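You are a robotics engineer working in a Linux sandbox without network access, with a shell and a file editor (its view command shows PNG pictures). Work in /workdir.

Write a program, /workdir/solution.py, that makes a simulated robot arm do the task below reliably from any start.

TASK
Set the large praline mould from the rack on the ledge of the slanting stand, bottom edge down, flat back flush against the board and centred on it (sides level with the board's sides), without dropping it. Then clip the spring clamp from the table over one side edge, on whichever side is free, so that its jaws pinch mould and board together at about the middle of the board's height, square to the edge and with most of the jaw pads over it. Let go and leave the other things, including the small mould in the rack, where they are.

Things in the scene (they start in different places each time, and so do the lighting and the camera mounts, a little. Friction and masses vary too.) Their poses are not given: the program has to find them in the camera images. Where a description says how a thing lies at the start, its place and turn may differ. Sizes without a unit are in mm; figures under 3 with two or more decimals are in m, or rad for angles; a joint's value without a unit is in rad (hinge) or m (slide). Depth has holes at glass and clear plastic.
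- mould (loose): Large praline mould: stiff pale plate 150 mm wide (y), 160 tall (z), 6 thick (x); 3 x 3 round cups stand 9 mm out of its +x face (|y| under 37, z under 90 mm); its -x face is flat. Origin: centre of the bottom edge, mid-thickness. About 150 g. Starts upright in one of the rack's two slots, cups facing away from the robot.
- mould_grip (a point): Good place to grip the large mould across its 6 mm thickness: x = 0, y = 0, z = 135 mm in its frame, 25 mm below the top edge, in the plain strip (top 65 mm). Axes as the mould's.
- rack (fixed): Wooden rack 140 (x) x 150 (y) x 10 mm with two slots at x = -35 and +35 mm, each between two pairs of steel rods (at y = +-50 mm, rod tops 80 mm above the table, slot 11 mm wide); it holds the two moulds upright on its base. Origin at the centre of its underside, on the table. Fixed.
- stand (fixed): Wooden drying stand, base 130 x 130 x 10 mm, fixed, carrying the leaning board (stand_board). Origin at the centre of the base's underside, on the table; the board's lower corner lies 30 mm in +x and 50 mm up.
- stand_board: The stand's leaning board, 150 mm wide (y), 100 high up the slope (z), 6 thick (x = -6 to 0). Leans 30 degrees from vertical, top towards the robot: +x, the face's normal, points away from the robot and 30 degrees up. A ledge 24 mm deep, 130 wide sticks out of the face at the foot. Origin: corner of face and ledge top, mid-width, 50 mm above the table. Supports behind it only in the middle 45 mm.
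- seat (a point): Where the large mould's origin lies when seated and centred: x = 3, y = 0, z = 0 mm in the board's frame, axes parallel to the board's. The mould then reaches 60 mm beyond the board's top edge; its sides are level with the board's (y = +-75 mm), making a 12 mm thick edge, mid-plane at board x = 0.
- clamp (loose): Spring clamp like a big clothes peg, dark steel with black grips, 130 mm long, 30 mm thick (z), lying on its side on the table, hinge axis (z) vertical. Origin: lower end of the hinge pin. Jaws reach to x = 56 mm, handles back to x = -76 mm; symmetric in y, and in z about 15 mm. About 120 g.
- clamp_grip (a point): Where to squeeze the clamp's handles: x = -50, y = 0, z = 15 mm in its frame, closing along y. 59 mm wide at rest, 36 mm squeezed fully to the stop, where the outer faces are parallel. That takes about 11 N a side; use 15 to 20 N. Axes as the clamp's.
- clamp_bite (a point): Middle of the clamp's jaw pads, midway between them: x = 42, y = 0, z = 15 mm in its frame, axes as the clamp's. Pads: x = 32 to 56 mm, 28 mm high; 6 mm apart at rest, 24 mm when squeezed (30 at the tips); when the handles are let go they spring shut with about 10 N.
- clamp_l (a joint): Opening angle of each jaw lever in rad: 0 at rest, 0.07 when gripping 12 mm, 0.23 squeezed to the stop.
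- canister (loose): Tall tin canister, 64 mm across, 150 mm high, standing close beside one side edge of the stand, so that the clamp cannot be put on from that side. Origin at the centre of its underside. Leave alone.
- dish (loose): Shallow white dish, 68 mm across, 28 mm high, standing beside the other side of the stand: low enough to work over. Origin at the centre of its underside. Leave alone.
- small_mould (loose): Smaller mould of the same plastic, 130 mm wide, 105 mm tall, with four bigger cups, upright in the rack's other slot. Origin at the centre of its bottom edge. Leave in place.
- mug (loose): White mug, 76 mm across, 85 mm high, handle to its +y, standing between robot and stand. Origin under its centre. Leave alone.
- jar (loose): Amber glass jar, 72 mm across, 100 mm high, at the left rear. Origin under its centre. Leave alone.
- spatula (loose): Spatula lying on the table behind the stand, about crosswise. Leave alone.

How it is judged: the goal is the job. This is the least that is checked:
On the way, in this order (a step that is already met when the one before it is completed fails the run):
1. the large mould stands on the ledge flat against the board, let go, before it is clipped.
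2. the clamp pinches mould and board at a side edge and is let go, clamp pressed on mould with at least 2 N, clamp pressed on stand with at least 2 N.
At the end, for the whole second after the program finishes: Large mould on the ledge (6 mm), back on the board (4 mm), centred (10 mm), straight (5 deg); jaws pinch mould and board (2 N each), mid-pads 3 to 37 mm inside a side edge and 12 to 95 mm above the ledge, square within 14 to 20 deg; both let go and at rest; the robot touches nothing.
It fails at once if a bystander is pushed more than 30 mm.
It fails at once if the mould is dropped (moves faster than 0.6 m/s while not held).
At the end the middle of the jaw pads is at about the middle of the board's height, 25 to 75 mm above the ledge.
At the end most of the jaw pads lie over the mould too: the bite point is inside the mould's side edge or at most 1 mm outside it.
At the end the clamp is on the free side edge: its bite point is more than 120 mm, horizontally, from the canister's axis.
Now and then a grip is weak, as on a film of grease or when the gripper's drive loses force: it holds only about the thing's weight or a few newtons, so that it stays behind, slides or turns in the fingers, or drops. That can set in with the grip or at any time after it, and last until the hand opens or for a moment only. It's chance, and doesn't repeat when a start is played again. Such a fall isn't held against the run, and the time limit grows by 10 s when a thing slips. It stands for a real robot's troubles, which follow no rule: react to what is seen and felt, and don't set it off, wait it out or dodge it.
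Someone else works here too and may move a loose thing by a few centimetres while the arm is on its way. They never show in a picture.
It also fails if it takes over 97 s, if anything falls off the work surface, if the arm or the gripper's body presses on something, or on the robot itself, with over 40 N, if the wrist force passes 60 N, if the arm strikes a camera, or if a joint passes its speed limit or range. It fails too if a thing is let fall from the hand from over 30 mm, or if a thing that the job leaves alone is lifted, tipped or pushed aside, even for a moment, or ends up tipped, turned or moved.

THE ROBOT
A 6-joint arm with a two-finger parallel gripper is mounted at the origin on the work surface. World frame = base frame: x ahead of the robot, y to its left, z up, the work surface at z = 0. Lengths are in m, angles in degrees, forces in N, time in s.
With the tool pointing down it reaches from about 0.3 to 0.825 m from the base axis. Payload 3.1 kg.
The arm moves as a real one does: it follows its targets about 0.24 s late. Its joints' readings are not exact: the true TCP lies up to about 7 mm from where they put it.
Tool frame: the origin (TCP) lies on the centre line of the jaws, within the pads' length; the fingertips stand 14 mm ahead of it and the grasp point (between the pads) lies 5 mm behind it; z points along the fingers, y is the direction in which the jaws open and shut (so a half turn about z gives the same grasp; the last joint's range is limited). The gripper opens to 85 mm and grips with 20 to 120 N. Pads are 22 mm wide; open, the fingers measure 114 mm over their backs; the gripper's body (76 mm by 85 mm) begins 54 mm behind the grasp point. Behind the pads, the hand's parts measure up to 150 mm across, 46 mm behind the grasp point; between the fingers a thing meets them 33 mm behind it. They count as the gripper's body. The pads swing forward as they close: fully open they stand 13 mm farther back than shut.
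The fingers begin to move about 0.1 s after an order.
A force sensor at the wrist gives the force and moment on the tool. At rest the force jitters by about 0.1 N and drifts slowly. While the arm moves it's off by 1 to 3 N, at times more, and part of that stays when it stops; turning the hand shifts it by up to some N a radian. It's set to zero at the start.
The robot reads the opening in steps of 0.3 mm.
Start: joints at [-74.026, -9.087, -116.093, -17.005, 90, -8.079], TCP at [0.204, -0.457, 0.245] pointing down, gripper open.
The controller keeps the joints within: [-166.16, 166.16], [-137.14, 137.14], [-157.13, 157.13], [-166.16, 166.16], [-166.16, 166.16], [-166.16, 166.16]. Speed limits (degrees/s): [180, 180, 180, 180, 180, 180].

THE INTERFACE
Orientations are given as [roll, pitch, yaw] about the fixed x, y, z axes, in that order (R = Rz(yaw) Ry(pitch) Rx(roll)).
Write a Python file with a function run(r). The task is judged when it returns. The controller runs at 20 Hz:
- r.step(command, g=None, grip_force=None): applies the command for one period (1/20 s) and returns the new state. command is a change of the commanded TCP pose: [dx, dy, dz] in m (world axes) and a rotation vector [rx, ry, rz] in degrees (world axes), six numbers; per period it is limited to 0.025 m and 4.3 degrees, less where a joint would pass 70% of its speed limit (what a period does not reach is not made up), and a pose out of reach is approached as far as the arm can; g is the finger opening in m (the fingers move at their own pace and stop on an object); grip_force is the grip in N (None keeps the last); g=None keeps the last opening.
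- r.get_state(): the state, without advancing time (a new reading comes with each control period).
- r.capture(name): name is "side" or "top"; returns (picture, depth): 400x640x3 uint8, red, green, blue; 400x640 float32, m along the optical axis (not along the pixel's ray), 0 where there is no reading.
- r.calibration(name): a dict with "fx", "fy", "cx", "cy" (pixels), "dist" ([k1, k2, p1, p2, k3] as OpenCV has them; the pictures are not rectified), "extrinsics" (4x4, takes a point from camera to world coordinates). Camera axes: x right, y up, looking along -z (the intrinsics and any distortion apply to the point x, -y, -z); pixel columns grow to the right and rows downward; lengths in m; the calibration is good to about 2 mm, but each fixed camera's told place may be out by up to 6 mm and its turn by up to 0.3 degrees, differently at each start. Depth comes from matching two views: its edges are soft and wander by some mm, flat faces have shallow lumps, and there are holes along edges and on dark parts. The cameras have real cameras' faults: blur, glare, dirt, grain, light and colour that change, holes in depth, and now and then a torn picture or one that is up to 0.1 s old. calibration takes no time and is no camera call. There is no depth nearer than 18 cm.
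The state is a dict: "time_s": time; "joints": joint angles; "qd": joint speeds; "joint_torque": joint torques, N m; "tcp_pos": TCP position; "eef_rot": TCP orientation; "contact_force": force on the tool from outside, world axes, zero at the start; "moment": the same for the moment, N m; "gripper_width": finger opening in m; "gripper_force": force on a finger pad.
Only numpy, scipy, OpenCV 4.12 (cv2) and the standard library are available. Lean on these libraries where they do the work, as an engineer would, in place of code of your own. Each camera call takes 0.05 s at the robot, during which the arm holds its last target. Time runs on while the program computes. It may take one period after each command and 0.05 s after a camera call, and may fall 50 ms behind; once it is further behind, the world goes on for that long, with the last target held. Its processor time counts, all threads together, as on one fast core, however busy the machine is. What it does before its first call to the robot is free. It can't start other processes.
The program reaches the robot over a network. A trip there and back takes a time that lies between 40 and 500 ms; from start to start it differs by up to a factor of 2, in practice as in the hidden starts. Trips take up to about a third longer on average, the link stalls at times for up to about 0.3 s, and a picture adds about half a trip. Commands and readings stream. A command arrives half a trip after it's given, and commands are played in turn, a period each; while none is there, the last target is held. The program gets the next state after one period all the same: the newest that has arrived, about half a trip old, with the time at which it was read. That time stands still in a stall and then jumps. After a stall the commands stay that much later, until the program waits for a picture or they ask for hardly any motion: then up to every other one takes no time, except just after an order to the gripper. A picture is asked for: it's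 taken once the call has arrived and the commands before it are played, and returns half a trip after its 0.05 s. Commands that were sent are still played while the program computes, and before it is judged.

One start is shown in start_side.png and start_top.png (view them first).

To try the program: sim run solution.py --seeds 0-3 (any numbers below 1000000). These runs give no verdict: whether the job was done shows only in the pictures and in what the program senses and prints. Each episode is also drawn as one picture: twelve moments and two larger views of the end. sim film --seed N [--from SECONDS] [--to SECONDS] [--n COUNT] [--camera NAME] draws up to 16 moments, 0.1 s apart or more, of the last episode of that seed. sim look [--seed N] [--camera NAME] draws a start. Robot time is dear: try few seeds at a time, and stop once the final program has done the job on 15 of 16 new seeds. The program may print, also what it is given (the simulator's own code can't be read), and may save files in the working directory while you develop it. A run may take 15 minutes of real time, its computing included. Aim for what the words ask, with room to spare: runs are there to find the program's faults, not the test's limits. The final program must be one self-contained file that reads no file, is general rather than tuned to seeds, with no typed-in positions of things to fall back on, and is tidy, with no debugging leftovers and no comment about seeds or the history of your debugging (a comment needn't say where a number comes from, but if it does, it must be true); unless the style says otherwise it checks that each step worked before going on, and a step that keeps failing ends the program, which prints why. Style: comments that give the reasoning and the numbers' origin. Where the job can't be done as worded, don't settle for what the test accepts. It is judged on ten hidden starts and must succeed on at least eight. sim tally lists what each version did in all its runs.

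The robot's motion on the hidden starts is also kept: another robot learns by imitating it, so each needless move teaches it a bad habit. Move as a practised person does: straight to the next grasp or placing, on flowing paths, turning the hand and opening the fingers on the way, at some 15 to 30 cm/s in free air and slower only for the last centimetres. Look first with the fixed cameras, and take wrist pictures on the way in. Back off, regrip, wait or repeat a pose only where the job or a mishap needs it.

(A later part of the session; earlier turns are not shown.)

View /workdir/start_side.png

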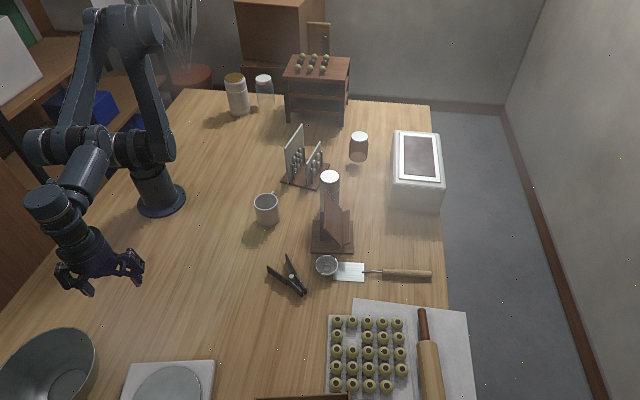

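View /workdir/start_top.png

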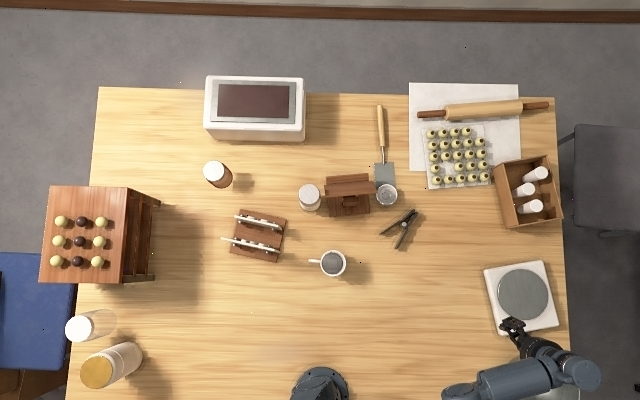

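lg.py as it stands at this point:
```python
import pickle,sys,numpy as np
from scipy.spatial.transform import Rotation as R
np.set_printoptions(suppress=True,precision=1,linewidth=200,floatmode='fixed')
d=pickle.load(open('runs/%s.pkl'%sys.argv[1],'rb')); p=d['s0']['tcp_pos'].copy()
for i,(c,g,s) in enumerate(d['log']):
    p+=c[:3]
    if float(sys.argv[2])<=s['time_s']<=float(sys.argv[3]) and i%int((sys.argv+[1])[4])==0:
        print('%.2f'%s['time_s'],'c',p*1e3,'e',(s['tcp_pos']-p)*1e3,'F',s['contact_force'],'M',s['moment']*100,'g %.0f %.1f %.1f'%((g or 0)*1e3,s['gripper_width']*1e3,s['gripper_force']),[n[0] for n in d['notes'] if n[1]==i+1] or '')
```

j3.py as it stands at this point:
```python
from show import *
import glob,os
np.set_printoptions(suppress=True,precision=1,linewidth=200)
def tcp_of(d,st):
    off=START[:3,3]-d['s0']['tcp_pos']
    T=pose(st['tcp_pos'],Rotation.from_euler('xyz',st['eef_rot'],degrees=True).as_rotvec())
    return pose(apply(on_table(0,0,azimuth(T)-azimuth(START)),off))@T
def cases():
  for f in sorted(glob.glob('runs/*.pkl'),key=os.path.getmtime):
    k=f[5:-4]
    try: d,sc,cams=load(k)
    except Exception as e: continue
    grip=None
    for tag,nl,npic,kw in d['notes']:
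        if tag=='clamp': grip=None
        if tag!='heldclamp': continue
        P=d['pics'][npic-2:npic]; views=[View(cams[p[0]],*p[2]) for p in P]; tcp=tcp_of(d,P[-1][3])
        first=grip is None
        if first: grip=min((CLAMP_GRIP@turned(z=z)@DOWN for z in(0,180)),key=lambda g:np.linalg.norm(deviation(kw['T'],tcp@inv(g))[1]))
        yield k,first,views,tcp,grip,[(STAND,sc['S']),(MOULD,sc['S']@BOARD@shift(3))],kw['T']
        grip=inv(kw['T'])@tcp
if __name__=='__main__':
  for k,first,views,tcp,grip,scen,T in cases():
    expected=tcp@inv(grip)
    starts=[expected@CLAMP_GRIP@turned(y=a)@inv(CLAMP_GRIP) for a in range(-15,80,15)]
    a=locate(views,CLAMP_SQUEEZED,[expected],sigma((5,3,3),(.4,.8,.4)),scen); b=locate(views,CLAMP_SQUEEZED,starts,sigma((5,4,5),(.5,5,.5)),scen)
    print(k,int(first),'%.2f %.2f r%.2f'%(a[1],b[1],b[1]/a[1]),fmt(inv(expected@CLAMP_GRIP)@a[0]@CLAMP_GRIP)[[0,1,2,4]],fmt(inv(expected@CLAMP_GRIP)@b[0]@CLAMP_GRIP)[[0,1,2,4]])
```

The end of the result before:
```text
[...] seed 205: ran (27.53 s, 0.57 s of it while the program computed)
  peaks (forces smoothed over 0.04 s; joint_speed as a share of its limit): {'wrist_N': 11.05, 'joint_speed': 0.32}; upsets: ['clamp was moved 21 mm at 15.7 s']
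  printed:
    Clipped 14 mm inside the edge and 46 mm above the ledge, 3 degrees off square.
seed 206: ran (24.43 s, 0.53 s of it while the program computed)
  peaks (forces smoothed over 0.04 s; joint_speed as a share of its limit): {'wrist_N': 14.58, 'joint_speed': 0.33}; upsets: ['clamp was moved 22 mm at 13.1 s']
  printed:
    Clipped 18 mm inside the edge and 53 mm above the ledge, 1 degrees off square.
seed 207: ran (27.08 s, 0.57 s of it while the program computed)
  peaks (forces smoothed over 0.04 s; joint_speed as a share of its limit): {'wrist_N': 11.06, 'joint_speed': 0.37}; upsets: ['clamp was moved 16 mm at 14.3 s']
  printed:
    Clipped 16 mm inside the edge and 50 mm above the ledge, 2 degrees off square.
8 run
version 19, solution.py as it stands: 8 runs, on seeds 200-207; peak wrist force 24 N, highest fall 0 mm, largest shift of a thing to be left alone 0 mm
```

```bash
cd /workdir && sim run solution.py --seeds 208-215; sim tally | tail -1
```

```text
seed 208: ran (25.92 s, 0.61 s of it while the program computed)
  peaks (forces smoothed over 0.04 s; joint_speed as a share of its limit): {'wrist_N': 16.51, 'joint_speed': 0.48}
  printed:
    Clipped 15 mm inside the edge and 52 mm above the ledge, 1 degrees off square.
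seed 209: ran (25.92 s, 0.62 s of it while the program computed)
  peaks (forces smoothed over 0.04 s; joint_speed as a share of its limit): {'wrist_N': 14.44, 'joint_speed': 0.32}
  printed:
    Clipped 17 mm inside the edge and 46 mm above the ledge, 3 degrees off square.
seed 210: ran (24.85 s, 0.75 s of it while the program computed)
  peaks (forces smoothed over 0.04 s; joint_speed as a share of its limit): {'wrist_N': 14.43, 'joint_speed': 0.34}; upsets: ['clamp was moved 23 mm at 12.1 s']
  printed:
    Clipped 20 mm inside the edge and 40 mm above the ledge, 1 degrees off square.
seed 211: ran (25.32 s, 0.6 s of it while the program computed)
  peaks (forces smoothed over 0.04 s; joint_speed as a share of its limit): {'wrist_N': 16.78, 'joint_speed': 0.54}; upsets: ['clamp was moved 22 mm at 15.0 s']
  printed:
    Clipped 18 mm inside the edge and 48 mm above the ledge, 1 degrees off square.
seed 212: ran (24.34 s, 0.58 s of it while the program computed)
  peaks (forces smoothed over 0.04 s; joint_speed as a share of its limit): {'wrist_N': 15.68, 'joint_speed': 0.27}
  printed:
    Clipped 15 mm inside the edge and 51 mm above the ledge, 0 degrees off square.
seed 213: ran (23.42 s, 0.65 s of it while the program computed)
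  peaks (forces smoothed over 0.04 s; joint_speed as a share of its limit): {'wrist_N': 21.55, 'joint_speed': 0.34}
  printed:
    Clipped 23 mm inside the edge and 43 mm above the ledge, 7 degrees off square.
seed 214: ran (32.34 s, 0.62 s of it while the program computed)
  peaks (forces smoothed over 0.04 s; joint_speed as a share of its limit): {'wrist_N': 13.95, 'joint_speed': 0.35}; upsets: ['clamp was moved 24 mm at 9.9 s']
  printed:
    Clipped 15 mm inside the edge and 50 mm above the ledge, 1 degrees off square.
seed 215: ran (27.19 s, 0.63 s of it while the program computed)
  peaks (forces smoothed over 0.04 s; joint_speed as a share of its limit): {'wrist_N': 13.55, 'joint_speed': 0.49}; upsets: ['clamp was moved 25 mm at 15.5 s']
  printed:
    Clipped 15 mm inside the edge and 49 mm above the ledge, 2 degrees off square.
seed 208 drawn, picture: /workdir/pics/film_77_208.png
seed 209 drawn, picture: /workdir/pics/film_77_209.png
seed 210 drawn, picture: /workdir/pics/film_77_210.png
seed 211 drawn, picture: /workdir/pics/film_77_211.png
seed 212 drawn, picture: /workdir/pics/film_77_212.png
seed 213 drawn, picture: /workdir/pics/film_77_213.png
seed 214 drawn, picture: /workdir/pics/film_77_214.png
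seed 215 drawn, picture: /workdir/pics/film_77_215.png
8 run
version 19, solution.py as it stands: 16 runs, on seeds 200-215; peak wrist force 24 N, highest fall 1 mm, largest shift of a thing to be left alone 0 mm
```

```bash
cd /workdir && python - <<'E'
import cv2,numpy as np,glob
T=[]
for s in range(200,216):
    im=cv2.imread(sorted(glob.glob('pics/film_*_%d.png'%s))[-1])
    t=np.hstack([im[675+140:675+300,130:450],im[675+110:675+270,600+240:600+400]]).copy()
    cv2.putText(t,str(s),(3,14),0,.5,(0,0,255),2); T.append(t)
cv2.imwrite('pics/z.png',np.vstack([np.hstack(T[i:i+4]) for i in range(0,16,4)]))
E
rm -f inj0.py inj1.py inj2.py inj3.py; grep -n "^import\|^from\|open(" solution.py
```

View /workdir/pics/z.png

View /workdir/pics/film_77_214.png

```text
10:import itertools
12:import cv2
13:import numpy as np
14:from scipy.optimize import approx_fprime
15:from scipy.spatial.transform import Rotation
```

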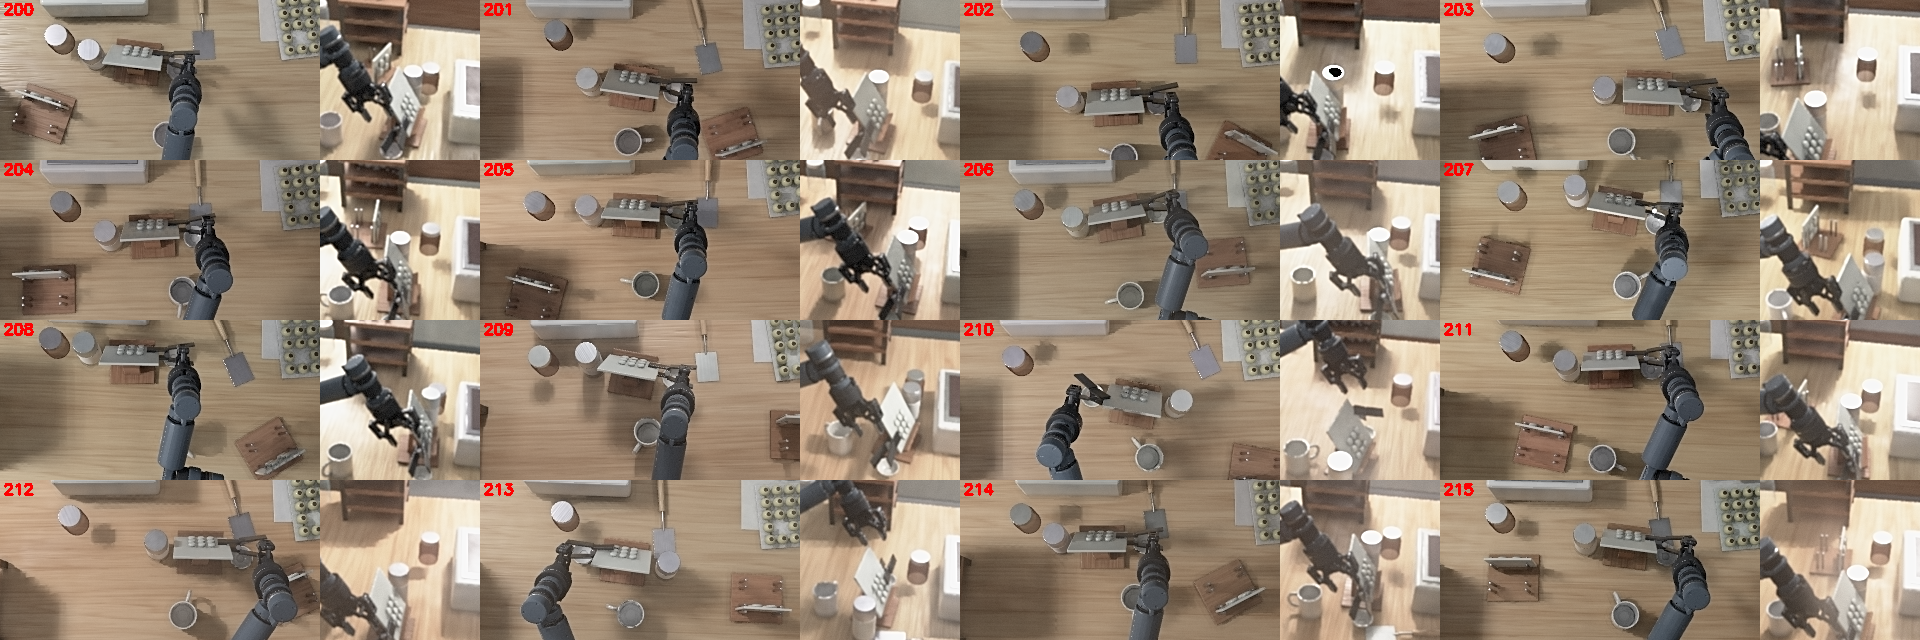

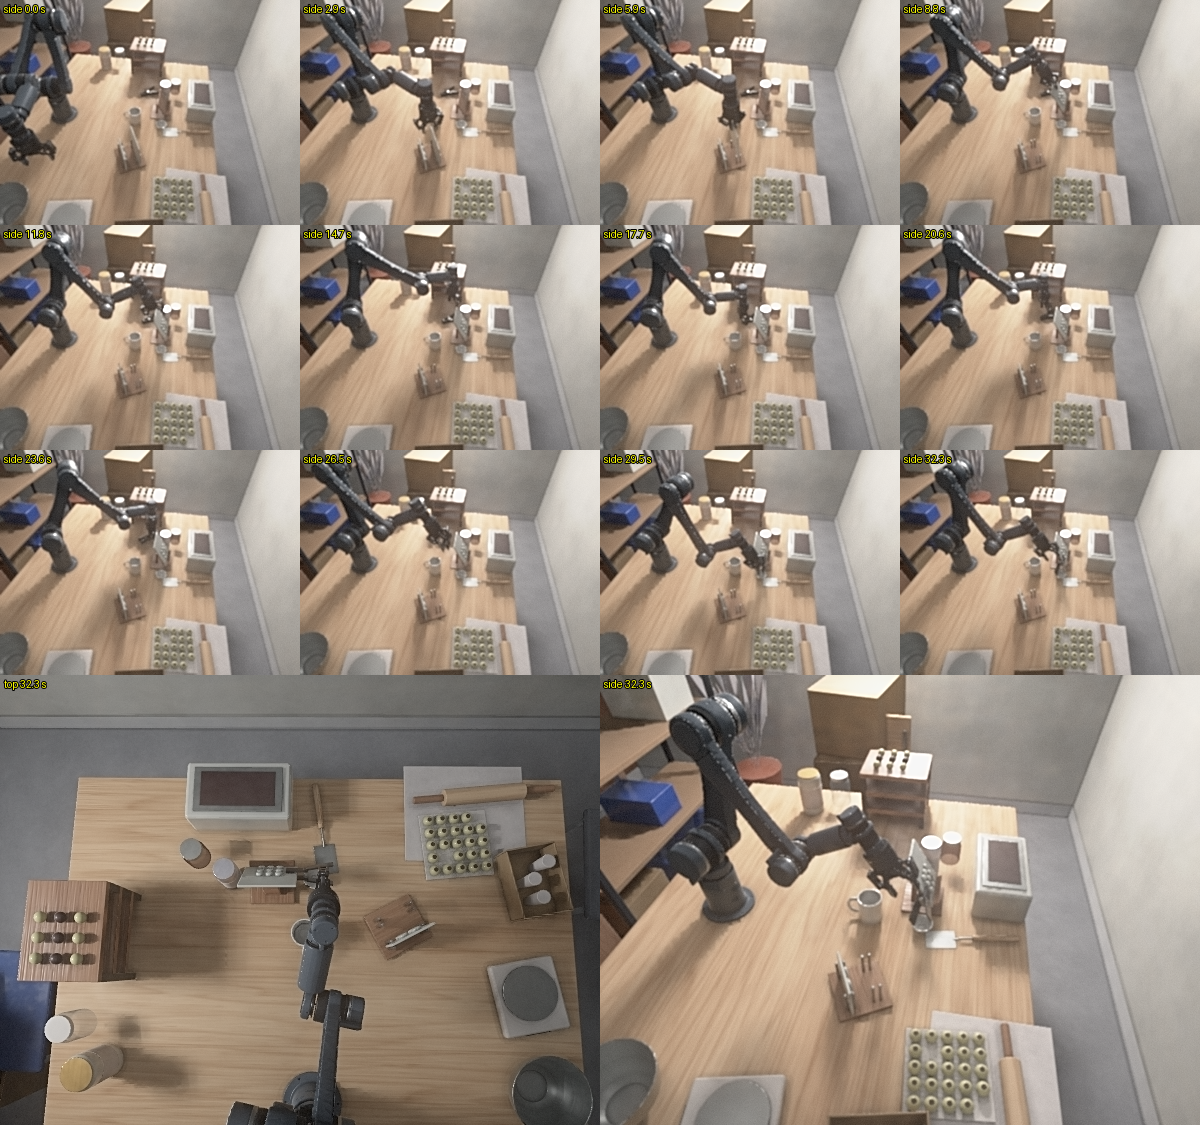

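```bash
cd /workdir && sim film --seed 210 --from 19 --to 24.8 --n 16 --camera side;  sim film --seed 210 --from 19 --to 24.8 --n 16 --camera top
```

View /workdir/pics/film_77_210.png

```text
picture: /workdir/pics/part_3_210.png
picture: /workdir/pics/part_4_210.png
```

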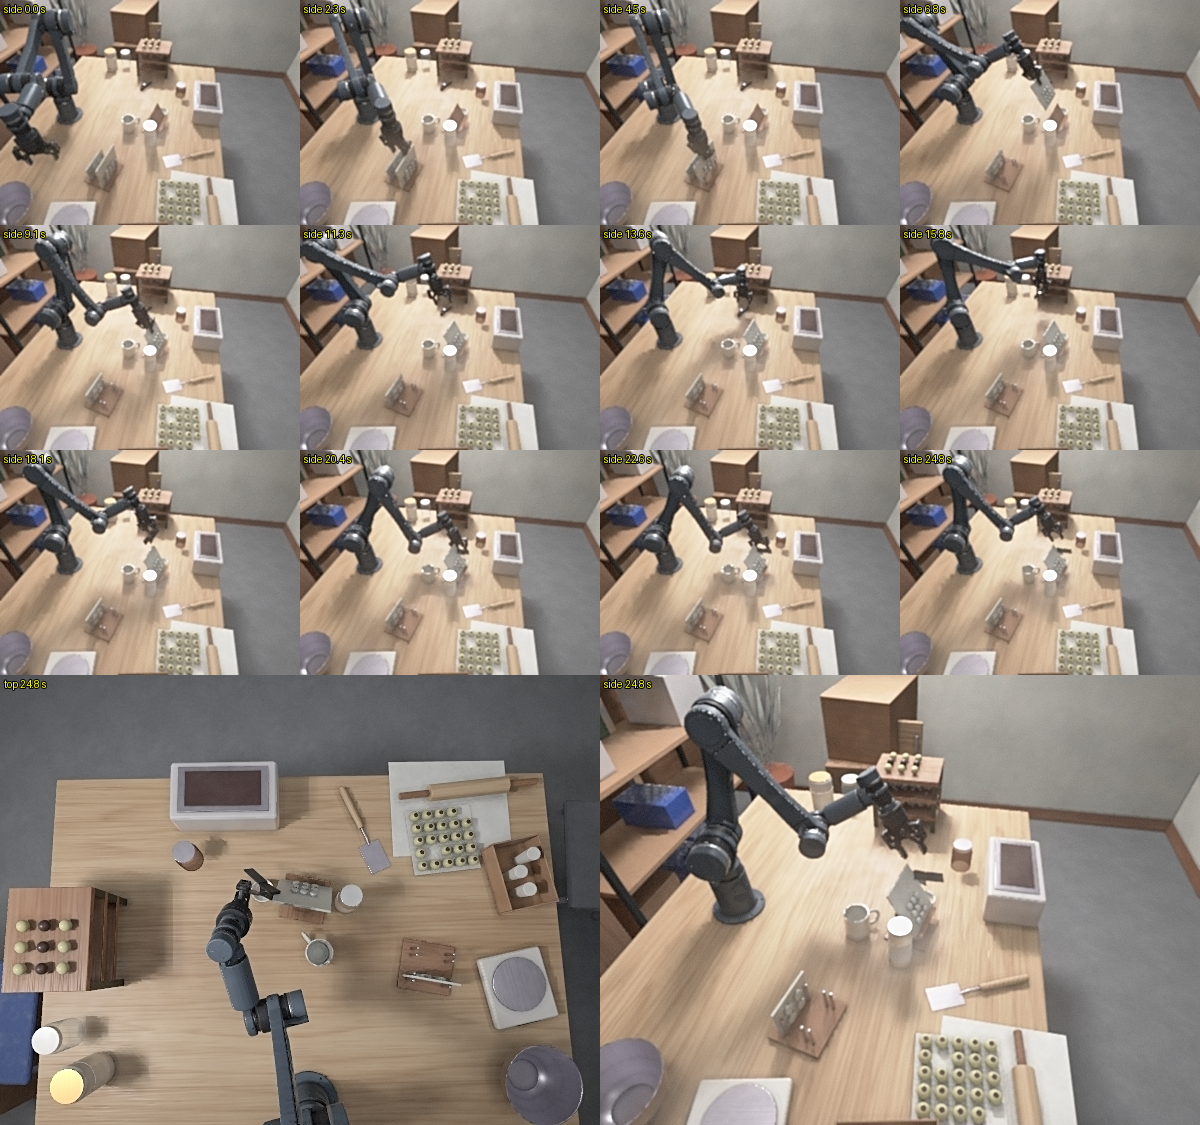

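```bash
cd /workdir && python - <<'E'
import cv2,numpy as np
a=cv2.imread('pics/part_3_210.png');b=cv2.imread('pics/part_4_210.png')
def c(im,i,x,y): 
    r,q=divmod(i,4); return cv2.resize(im[r*225+y:r*225+y+80,q*300+x:q*300+x+80],None,fx=3,fy=3,interpolation=cv2.INTER_CUBIC)
cv2.imwrite('pics/z.png',np.vstack([np.hstack([c(im,i,*o) for i in R]) for R in(range(8),range(8,16)) for im,o in((a,(115,55)),(b,(95,70)))]))
E
sim run dev.py --seeds 210
```

View /workdir/pics/z.png

```text
seed 210: ran (24.21 s, 0.74 s of it while the program computed)
  peaks (forces smoothed over 0.04 s; joint_speed as a share of its limit): {'wrist_N': 12.24, 'joint_speed': 0.34}; upsets: ['clamp was moved 23 mm at 12.6 s']
  printed:
    id 38693
      0.6 scene [565.1  -6.2 -11.5] [ 394.6 -359.   -11. ] [413.4 376.3 -99.3] 1.0 [0.95 0.85 0.49 0.22] 50.0
      2.4 mould [-0.2 -0.5  0.1 -0.2  0.   0.2] 0.50 True
      8.0 held [-0.1 -1.2  0.7 -0.5 -0.7  0. ] 0.52
      9.8 ledge [-1.839  0.907  3.049 -0.013  0.077 -0.035] [ 0.3  0.7  2.2  0.   1.7 -0. ]
     10.0 board [-2.94   2.041  7.465 -0.101 -0.262  0.023] [-0.1  0.8  2.   0.   1.6  0. ]
     10.0 release [-0.3  0.8  2.1  0.   1.6  0. ]
     10.3 lookout [0.   0.12 0.12 0.12 0.12 0.12 0.23 0.23 0.23 0.45 0.31]
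     13.4 mould [-0.2  0.4  0.7 -0.2  0.3  0.2] 0.54 True
     13.5 clamp [ 14.6 -17.2   0.    0.    0.   -0.9] 0.29
     19.2 heldclamp [ 7.1 -0.9 -1.  -0.2 -0.9 -0.4] 0.32 0.32 [-45.1   0.4  19.4]
     21.4 heldclamp [-2.1 -1.7  0.6 -0.1 -1.1 -0.3] 0.32 0.33 [-42.9   1.6  20.5]
     22.8 onboard [-4.4 -0.3  5.1  0.  -2.9 -0. ] 0.36 136 27
     22.9 mould [-0.1  0.3  0.5  0.   0.2 -0.1] 0.47 True
    Clipped 15 mm inside the edge and 55 mm above the ledge, 3 degrees off square.
seed 210 drawn, picture: /workdir/pics/film_78_210.png
1 run
```

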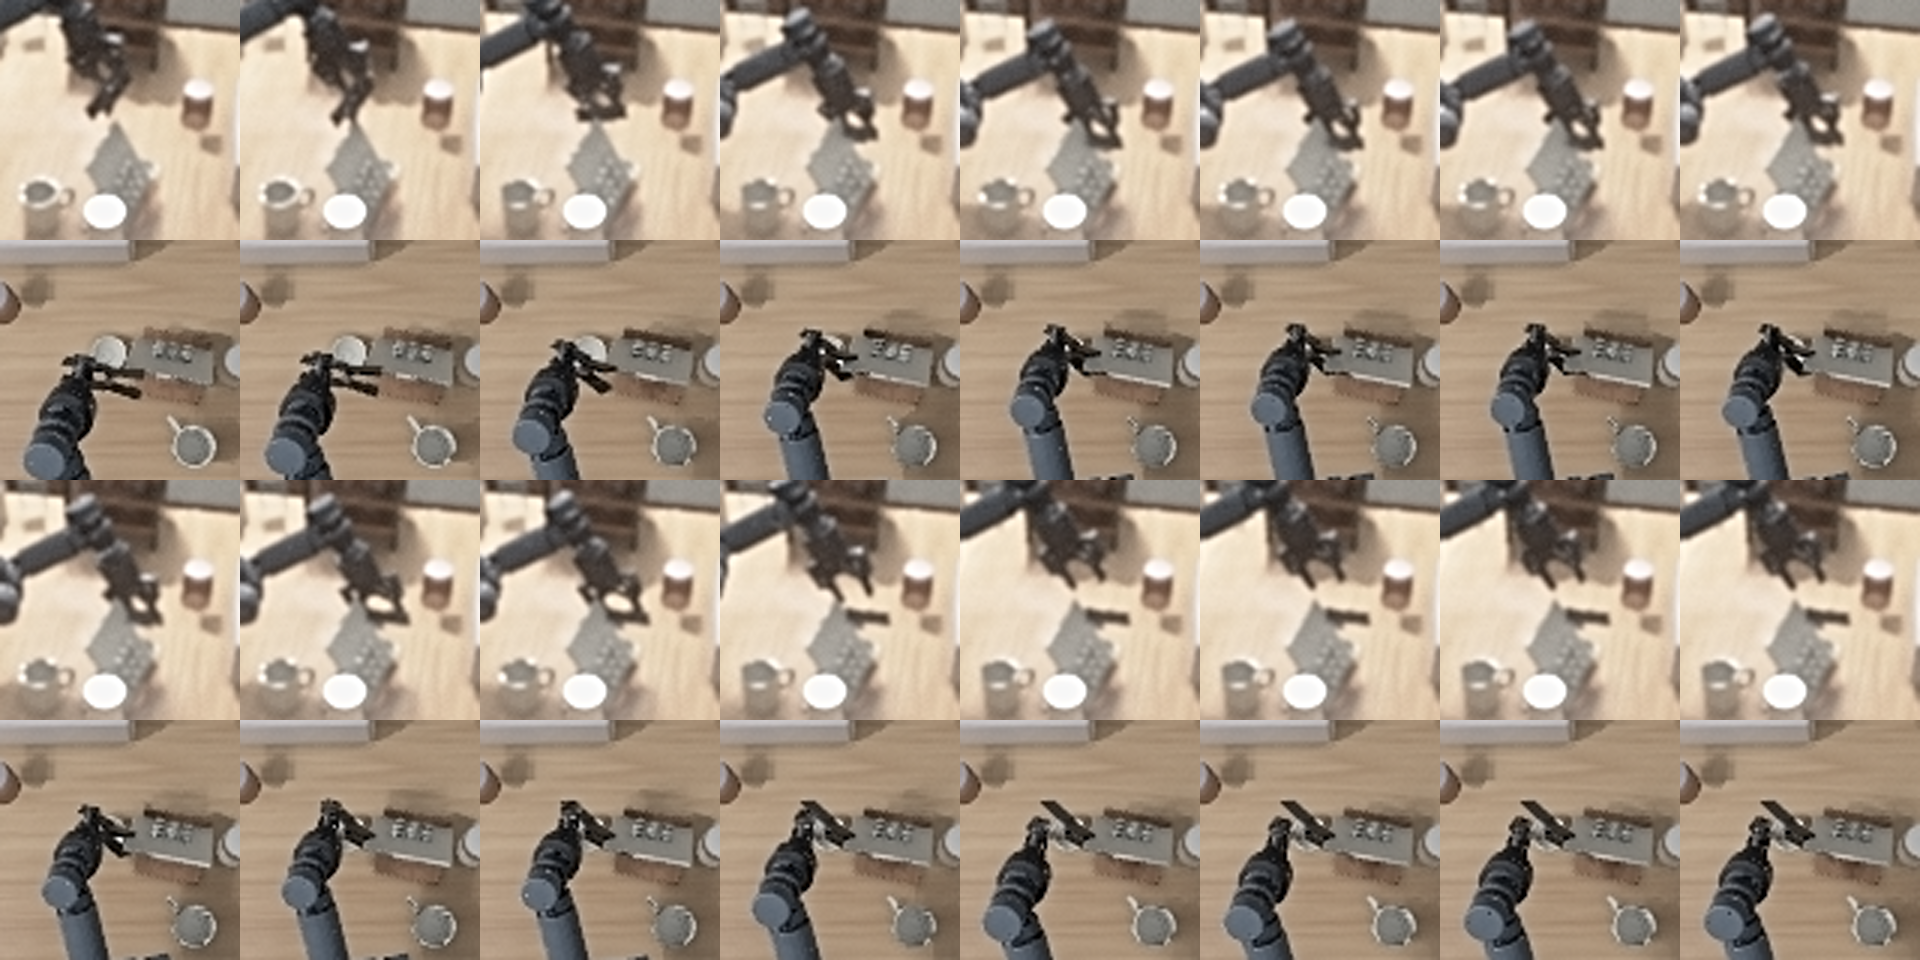

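```bash
cd /workdir && grep -h -o "upsets.*" /tmp/bash_jobs.*/*/stdout | grep -v "^upsets: \['clamp was moved [0-9]* mm at [0-9.]* s'\]$" | sort | uniq | head; python lg.py 38693 17.5 21.5 2; cat > j7.py <<'E'
from j3 import *
rng=np.random.default_rng(1)
for k,first,views,tcp,grip,scen,T in cases():
  if not first or k in('34981','36732','36124'): continue
  E=tcp@inv(grip); o=''
  sl=[shift()]+[shift(10,y,z) for y in(-4,4) for z in(-6,2)]
  for vs in (views,views[:1],views[1:]):
    a=locate(vs,CLAMP_SQUEEZED,[E@s for s in sl],sigma((5,3,3),(.4,.8,.4)),scen)
    o+=' %s %.2f |'%(fmt(inv(E@BITE)@a[0]@BITE)[:3],a[1])
  print(k,o)
import re
for f in sorted(glob.glob('runs/*.pkl'),key=os.path.getmtime):
    try: d,sc,cams=load(f[5:-4])
    except: continue
    for tag,nl,npic,kw in d['notes']:
        if tag=='onboard':
            P=d['pics'][npic-2:npic]; views=[View(cams[p[0]],*p[2]) for p in P]
            print(f[5:-4],'%.2f'%align(views,CLAMP_BITING,kw['T'],sigma((.5,.5,.5),(0,.5,0)),[(STAND,sc['S']),(MOULD,sc['S']@BOARD@shift(3))],5)[1],end='; ')
E
OMP_NUM_THREADS=1 python j7.py
```

```text
17.57 c [481.2 195.7 251.6] e [-25.5  66.6   5.5] F [-0.1 -1.7 -1.0] M [10.1 24.0 -3.7] g 0 35.2 21.9 
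17.68 c [489.4 175.3 251.6] e [-25.0  65.8   5.5] F [-0.3 -0.3 -0.4] M [11.5 28.8 -3.3] g 0 35.2 21.9 
17.78 c [495.8 159.3 251.6] e [-22.0  58.9   5.4] F [-0.6  0.8 -0.0] M [11.8 31.1 -3.8] g 0 35.2 21.9 
17.87 c [501.4 150.1 248.0] e [-20.7  50.6   9.8] F [ 0.0 -0.8 -2.8] M [12.5 36.3 -3.6] g 0 35.2 21.9 
17.98 c [510.2 146.0 234.1] e [-21.2  34.0  26.0] F [ 0.1 -1.9 -0.6] M [10.8 37.6 -4.8] g 0 35.2 21.9 
18.07 c [518.1 144.2 220.2] e [-22.2  19.8  38.9] F [ 1.3 -1.7  0.2] M [10.0 39.3 -5.5] g 0 35.2 21.9 
18.18 c [520.2 143.8 216.6] e [-16.6   8.4  36.7] F [-0.5 -1.9  0.6] M [11.4 41.8 -4.6] g 0 35.2 21.9 
18.27 c [520.2 143.8 216.6] e [-9.5  0.9 27.3] F [ 0.4 -0.8  2.0] M [12.2 42.8 -5.0] g 0 35.2 21.9 
18.27 c [520.2 143.8 216.6] e [-9.5  0.9 27.3] F [ 0.4 -0.8  2.0] M [12.2 42.8 -5.0] g 0 35.2 21.9 
18.27 c [520.2 143.8 216.6] e [-9.5  0.9 27.3] F [ 0.4 -0.8  2.0] M [12.2 42.8 -5.0] g 0 35.2 21.9 
18.58 c [520.2 143.8 216.6] e [ 0.2 -4.6  9.1] F [ 0.7 -0.6 -0.3] M [17.5 44.6 -2.6] g 0 35.2 21.9 
18.68 c [520.2 143.8 216.6] e [ 0.5 -4.4  7.2] F [ 0.8 -0.8 -0.6] M [17.0 43.5 -3.2] g 0 35.2 21.9 
18.77 c [520.2 143.8 216.6] e [ 0.6 -4.3  6.0] F [ 0.5 -0.6 -1.0] M [15.7 42.9 -3.2] g 0 35.2 21.9 ['heldclamp']
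19.27 c [520.7 145.3 216.1] e [-0.5 -3.5  5.0] F [ 0.6 -0.8 -0.6] M [15.3 44.4 -3.9] g 0 35.2 21.9 
19.38 c [522.9 147.7 212.9] e [-2.7 -5.8  8.2] F [ 0.5 -0.7 -0.4] M [15.4 43.7 -3.6] g 0 35.2 21.9 
19.47 c [527.3 147.4 205.4] e [-6.9 -4.7 15.4] F [ 0.5 -0.5 -1.1] M [15.5 44.1 -4.8] g 0 35.2 21.9 
19.57 c [533.8 146.3 194.2] e [-12.5  -2.3  24.6] F [ 0.5 -0.2 -0.4] M [12.6 42.5 -3.9] g 0 35.2 21.9 
19.68 c [541.0 145.0 181.5] e [-18.2   0.2  30.8] F [ 1.2 -0.3 -0.5] M [13.9 41.4 -3.8] g 0 35.2 21.9 
19.77 c [548.4 143.8 168.7] e [-22.3   2.8  34.4] F [ 0.4 -0.1 -0.5] M [14.3 44.7 -3.4] g 0 35.2 21.9 
19.83 c [555.7 142.6 156.0] e [-26.5   4.7  41.7] F [ 0.2  0.7 -0.1] M [12.6 41.6 -3.2] g 0 35.2 22.0 
19.97 c [563.1 141.3 143.2] e [-25.7   7.7  40.3] F [0.6 0.2 0.9] M [ 2.8 19.0  2.1] g 0 35.2 22.0 
20.07 c [570.4 140.1 130.4] e [-27.0   7.9  42.5] F [ 0.3 -0.8  0.4] M [ 3.7 27.4  0.3] g 0 35.2 22.0 
20.17 c [577.7 138.9 117.7] e [-28.1   8.3  44.6] F [0.3 0.3 1.1] M [ 5.2 27.1 -0.8] g 0 35.2 22.0 
20.27 c [584.8 137.7 105.4] e [-27.8   8.4  44.2] F [ 0.1 -0.8  0.7] M [ 4.6 28.0 -0.9] g 0 35.2 22.0 
20.38 c [590.3 136.7  95.8] e [-26.3   8.2  41.7] F [ 1.6 -0.7  1.2] M [ 5.2 29.2 -0.8] g 0 35.2 22.0 
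20.48 c [593.3 136.2  90.6] e [-22.1   7.6  34.6] F [ 1.7 -0.2  1.3] M [ 3.8 24.9  0.4] g 0 35.2 22.0 
20.57 c [594.2 136.1  89.0] e [-16.3   6.6  24.5] F [ 1.2 -1.0  1.9] M [-0.6 17.5  2.4] g 0 35.2 22.0 
20.67 c [594.3 136.1  88.9] e [-11.3   5.4  15.7] F [ 2.4 -0.4 -0.2] M [-1.0 14.5  4.1] g 0 35.2 22.1 
20.77 c [594.3 136.1  88.9] e [-7.0  3.7  8.5] F [ 1.0 -0.6 -0.0] M [ 7.3 31.0 -0.3] g 0 35.2 21.9 
20.88 c [594.3 136.1  88.9] e [-4.3  2.0  5.3] F [ 0.3 -1.3 -1.0] M [13.3 43.8 -4.0] g 0 35.2 21.8 
20.98 c [594.3 136.1  88.9] e [-2.3  0.4  4.7] F [ 0.7 -1.3 -0.6] M [12.8 44.0 -2.5] g 0 35.2 21.8 
21.43 c [594.3 136.1  88.9] e [-0.1 -1.9  4.5] F [ 0.5 -0.7 -0.7] M [14.7 43.9 -3.6] g 64 35.2 21.8 
37427  [ 10.8  -1.1 -10.8] 0.34 | [11.2 -2.8 -6.1] 0.30 | [ 11.9  -0.5 -11.2] 0.33 |
35976  [3.  3.4 0.4] 0.30 | [2.9 3.4 0.7] 0.25 | [ 6.6  7.1 -2.4] 0.32 |
38176  [ 2.4  2.6 -1. ] 0.33 | [ 1.4  4.3 -6.2] 0.33 | [10.2  5.4 -5.9] 0.28 |
36018  [ 5.9  3.4 -4. ] 0.27 | [6.4 1.1 1. ] 0.25 | [12.9  2.7 -4.1] 0.24 |
34661  [ 5.7 -2.3 -1.3] 0.26 | [ 6.3 -1.8  0.7] 0.32 | [8.3 5.2 1.8] 0.18 |
35677  [6.1 1.5 0.2] 0.24 | [ 5.4  4.2 -6. ] 0.21 | [10.5  6.1 -3.2] 0.25 |
38662  [ 3.9  0.6 -3.3] 0.30 | [ 3.4 -1.6  2.6] 0.35 | [ 9.8  4.4 -6.5] 0.19 |
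38410  [-0.  -1.1 -0.8] 0.30 | [-0.7 -0.9 -0.9] 0.27 | [ 6.2  4.2 -5.9] 0.30 |
36940  [ 7.3  3.6 -2.2] 0.32 | [8.3 2.7 0.2] 0.29 | [ 6.5  3.  -1.6] 0.30 |
35723  [ 7.6 -0.4 -3.3] 0.26 | [ 8.5 -1.7  1.4] 0.29 | [ 8.9  4.4 -6.4] 0.19 |
38782  [ 5.9  0.9 -2.2] 0.34 | [ 6.8  2.4 -7.4] 0.29 | [1.7 1.1 0.3] 0.33 |
37046  [ 4.9 -2.8 -2.9] 0.26 | [ 5.  -1.4  0.5] 0.29 | [12.6  2.7  1.1] 0.21 |
38218  [ 3.9  1.9 -3. ] 0.34 | [ 3.9  3.2 -5.8] 0.34 | [ 8.7  5.4 -6.5] 0.30 |
37256  [13.3 -8.4 -9.6] 0.25 | [15.9 -3.7  2.3] 0.28 | [14.9 -5.  -8.8] 0.19 |
38165  [ 4.9 -0.4 -1.7] 0.31 | [ 4.7 -1.1  0.2] 0.31 | [12.5  3.7 -6.5] 0.28 |
35431  [ 6.8  1.9 -4. ] 0.34 | [6.6 0.7 0.7] 0.33 | [11.1  5.1 -7.1] 0.29 |
37182  [ 2.4  7.3 -1.9] 0.32 | [1.2 5.5 2.5] 0.32 | [ 5.7  8.5 -4.1] 0.27 |
35736  [ 9.3  0.  -2.9] 0.29 | [10.6  1.4 -6.9] 0.24 | [10.1  5.2 -5.7] 0.29 |
37691  [ 9.4 -7.  -1.1] 0.26 | [ 8.7 -7.6 -4.4] 0.32 | [ 9.5  2.1 -1.4] 0.22 |
35087  [3.  6.5 0.3] 0.30 | [2.9 6.  2. ] 0.27 | [7.8 4.  1. ] 0.27 |
36480  [15.  -0.9 -4.8] 0.31 | [15.  -2.  -6.8] 0.30 | [ 9.7 -5.3 -7.9] 0.29 |
38693  [ 7.1 -0.9 -1. ] 0.32 | [ 6.5 -3.2 -6.7] 0.35 | [ 6.4 -0.5 -1. ] 0.25 |
35976 0.32; 38176 0.27; 36018 0.26; 34661 0.31; 35677 0.27; 38662 0.24; 38410 0.30; 36940 0.32; 35723 0.29; 38782 0.11; 38782 0.29; 36072 0.09; 36072 0.09; 37046 0.27; 38218 0.31; 37256 0.35; 38165 0.26; 35431 0.33; 37182 0.28; 35736 0.28; 37691 0.30; 35087 0.28; 36480 0.36; 38693 0.36;
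```

```bash
cd /workdir && cat > j8.py <<'E'
from j3 import *
import sys
fs=sorted(glob.glob('runs/*.pkl'),key=os.path.getmtime)[-int(sys.argv[1]):]
for f in fs:
    try: d,sc,cams=load(f[5:-4])
    except: continue
    N=[n for n in d['notes'] if n[0]=='heldclamp']
    if len(N)<2: continue
    B=sc['S']@BOARD; P=np.array([(inv(B)@tcp_of(d,s))[:3,3]*1e3 for c,g,s in d['log'][N[0][1]:N[1][1]]])
    W=np.array([s['moment'] for c,g,s in d['log'][N[0][1]:N[1][1]]])@B[:3,:3]; W-=W[:3].mean(0)
    e=P-P[-1]; z=e[:,2]+50
    o=np.argsort(z); Z=(185,174,150,114,90,70)
    seen=fmt(inv(B)@N[1][3]['T']@BITE)[0]
    print(f[5:-4],fmt(sc['S'])[[0,1,5]],'side %2d'%np.sign(P[-1,1]),'nx',np.interp(Z,z[o],e[o,0]),'ny',np.interp((174,90),z[o],e[o,1]),'seen %.1f'%seen,'M',abs(W).max(0)*100)
E
python j8.py 30
```

```text
37427 [567.4  73.    2. ] side -1 nx [ 3.  -0.1 -1.  -0.6 -0.5 -0.6] ny [ 1.1 -0.2] seen 1.8 M [ 5.9 13.9  4.6]
36124 [518.1  20.9 -10.2] side -1 nx [ 3.5  2.3 -2.1 -1.6 -1.3 -1.4] ny [1.9 0.3] seen -2.0 M [22.   7.5  2.5]
35976 [ 605.2 -100.   -12.6] side -1 nx [-0.5 -0.4 -0.   0.3  0.5  0.3] ny [-0.9 -1.3] seen 0.5 M [3.2 2.8 1.5]
38176 [651.5  16.    6.9] side -1 nx [-0.3 -0.8 -0.8 -0.6 -1.1 -0.3] ny [-3.1 -3.7] seen -0.8 M [3.3 2.  2.5]
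36018 [558.6  -3.6   5.9] side -1 nx [ 3.7  1.2 -0.3  0.2  0.5  0.4] ny [7.  2.4] seen 0.0 M [5.4 5.9 4.1]
34661 [602.7 137.6  -6.8] side  1 nx [-0.7 -1.5 -1.5 -1.3 -1.3 -1.5] ny [2.7 2.8] seen 2.0 M [3.4 3.  1.4]
35677 [567.9 -43.  -11.8] side -1 nx [-0.8 -0.7 -0.2  0.2  0.3  0.2] ny [-1.3 -1.6] seen -0.5 M [2.9 4.2 1.9]
38662 [613.6 101.4 -11.6] side -1 nx [-0.1 -0.3 -0.1  0.3  0.4  0.2] ny [ 0.  -0.3] seen 0.8 M [2.3 1.9 1.5]
38410 [616.  -11.4  -8.2] side -1 nx [ 0.2 -0.1  0.1  0.4  0.5  0.3] ny [-3.2 -2.3] seen 0.7 M [5.8 3.2 3.1]
36940 [602.9 -20.5  -7.7] side -1 nx [-0.4 -0.2 -0.   0.4  0.5  0.3] ny [-1.  -2.1] seen 2.4 M [4.3 2.7 3.1]
35723 [622.5  10.4  -7.8] side -1 nx [-0.7 -1.6 -1.1 -0.5 -0.7 -1.1] ny [-17.9 -12.3] seen -1.5 M [18.2 38.1 26.1]
38782 [650.8  24.6   3.7] side -1 nx [-2.6 -3.1 -3.1 -2.4 -2.2 -2.3] ny [-11.7  -9. ] seen 0.5 M [17.1  3.3  3.7]
37046 [587.3 -43.8 -10.2] side  1 nx [-0.8 -0.9 -1.  -0.7 -0.6 -0.8] ny [1.1 3.1] seen 0.1 M [14.  41.8 17.6]
38218 [592.3  55.1  -8.5] side -1 nx [-0.6 -0.3  0.2  0.6  0.8  0.6] ny [ 0.4 -1.4] seen 1.2 M [4.4 1.7 1.8]
37256 [590.5  71.1  -9.7] side  1 nx [-0.7 -1.4 -2.1 -2.2 -2.4 -2.8] ny [4.4 4.2] seen 0.4 M [32.6 30.1 13.9]
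38165 [660.7  49.  -10.3] side -1 nx [-0.6 -0.5 -0.3 -0.1 -0.  -0.3] ny [ 2.8 -1.4] seen -0.7 M [2.2 2.9 2. ]
35431 [668.5  78.2  -9.2] side -1 nx [-0.4 -0.1  0.2  0.5  0.5  0.3] ny [-0.4 -2.8] seen 2.2 M [3.8 2.7 2.1]
37182 [611.  -69.7  -5.6] side -1 nx [-1.6 -0.5  0.1  0.4  0.5  0.3] ny [1.7 0.4] seen 0.8 M [1.5 1.9 1.4]
35736 [612.6 111.6  -1.6] side -1 nx [0.2 0.3 0.5 0.8 0.7 0.4] ny [-2.2 -3.1] seen 1.2 M [6.7 2.  3.2]
37691 [626.7 116.9   7.8] side  1 nx [-1.  -0.6 -0.5 -0.3 -0.2 -0.5] ny [-3.2  1.4] seen 0.1 M [3.1 1.6 1.6]
35087 [629.    5.  -10.4] side -1 nx [-1.1 -0.6  0.2  0.5  0.6  0.3] ny [2.8 0.9] seen -1.2 M [6.4 2.3 1.6]
36480 [ 584.6 -100.3   -8.2] side  1 nx [-0.1 -0.4 -0.2 -0.3 -0.2 -0.4] ny [1.9 4.1] seen 1.1 M [38.2  3.   2.3]
38693 [565.1  -6.2 -11.5] side  1 nx [-2.4 -3.6 -4.3 -3.9 -3.7 -3.5] ny [-1.7  3.5] seen -2.0 M [ 9.2 32.3 11.7]
```

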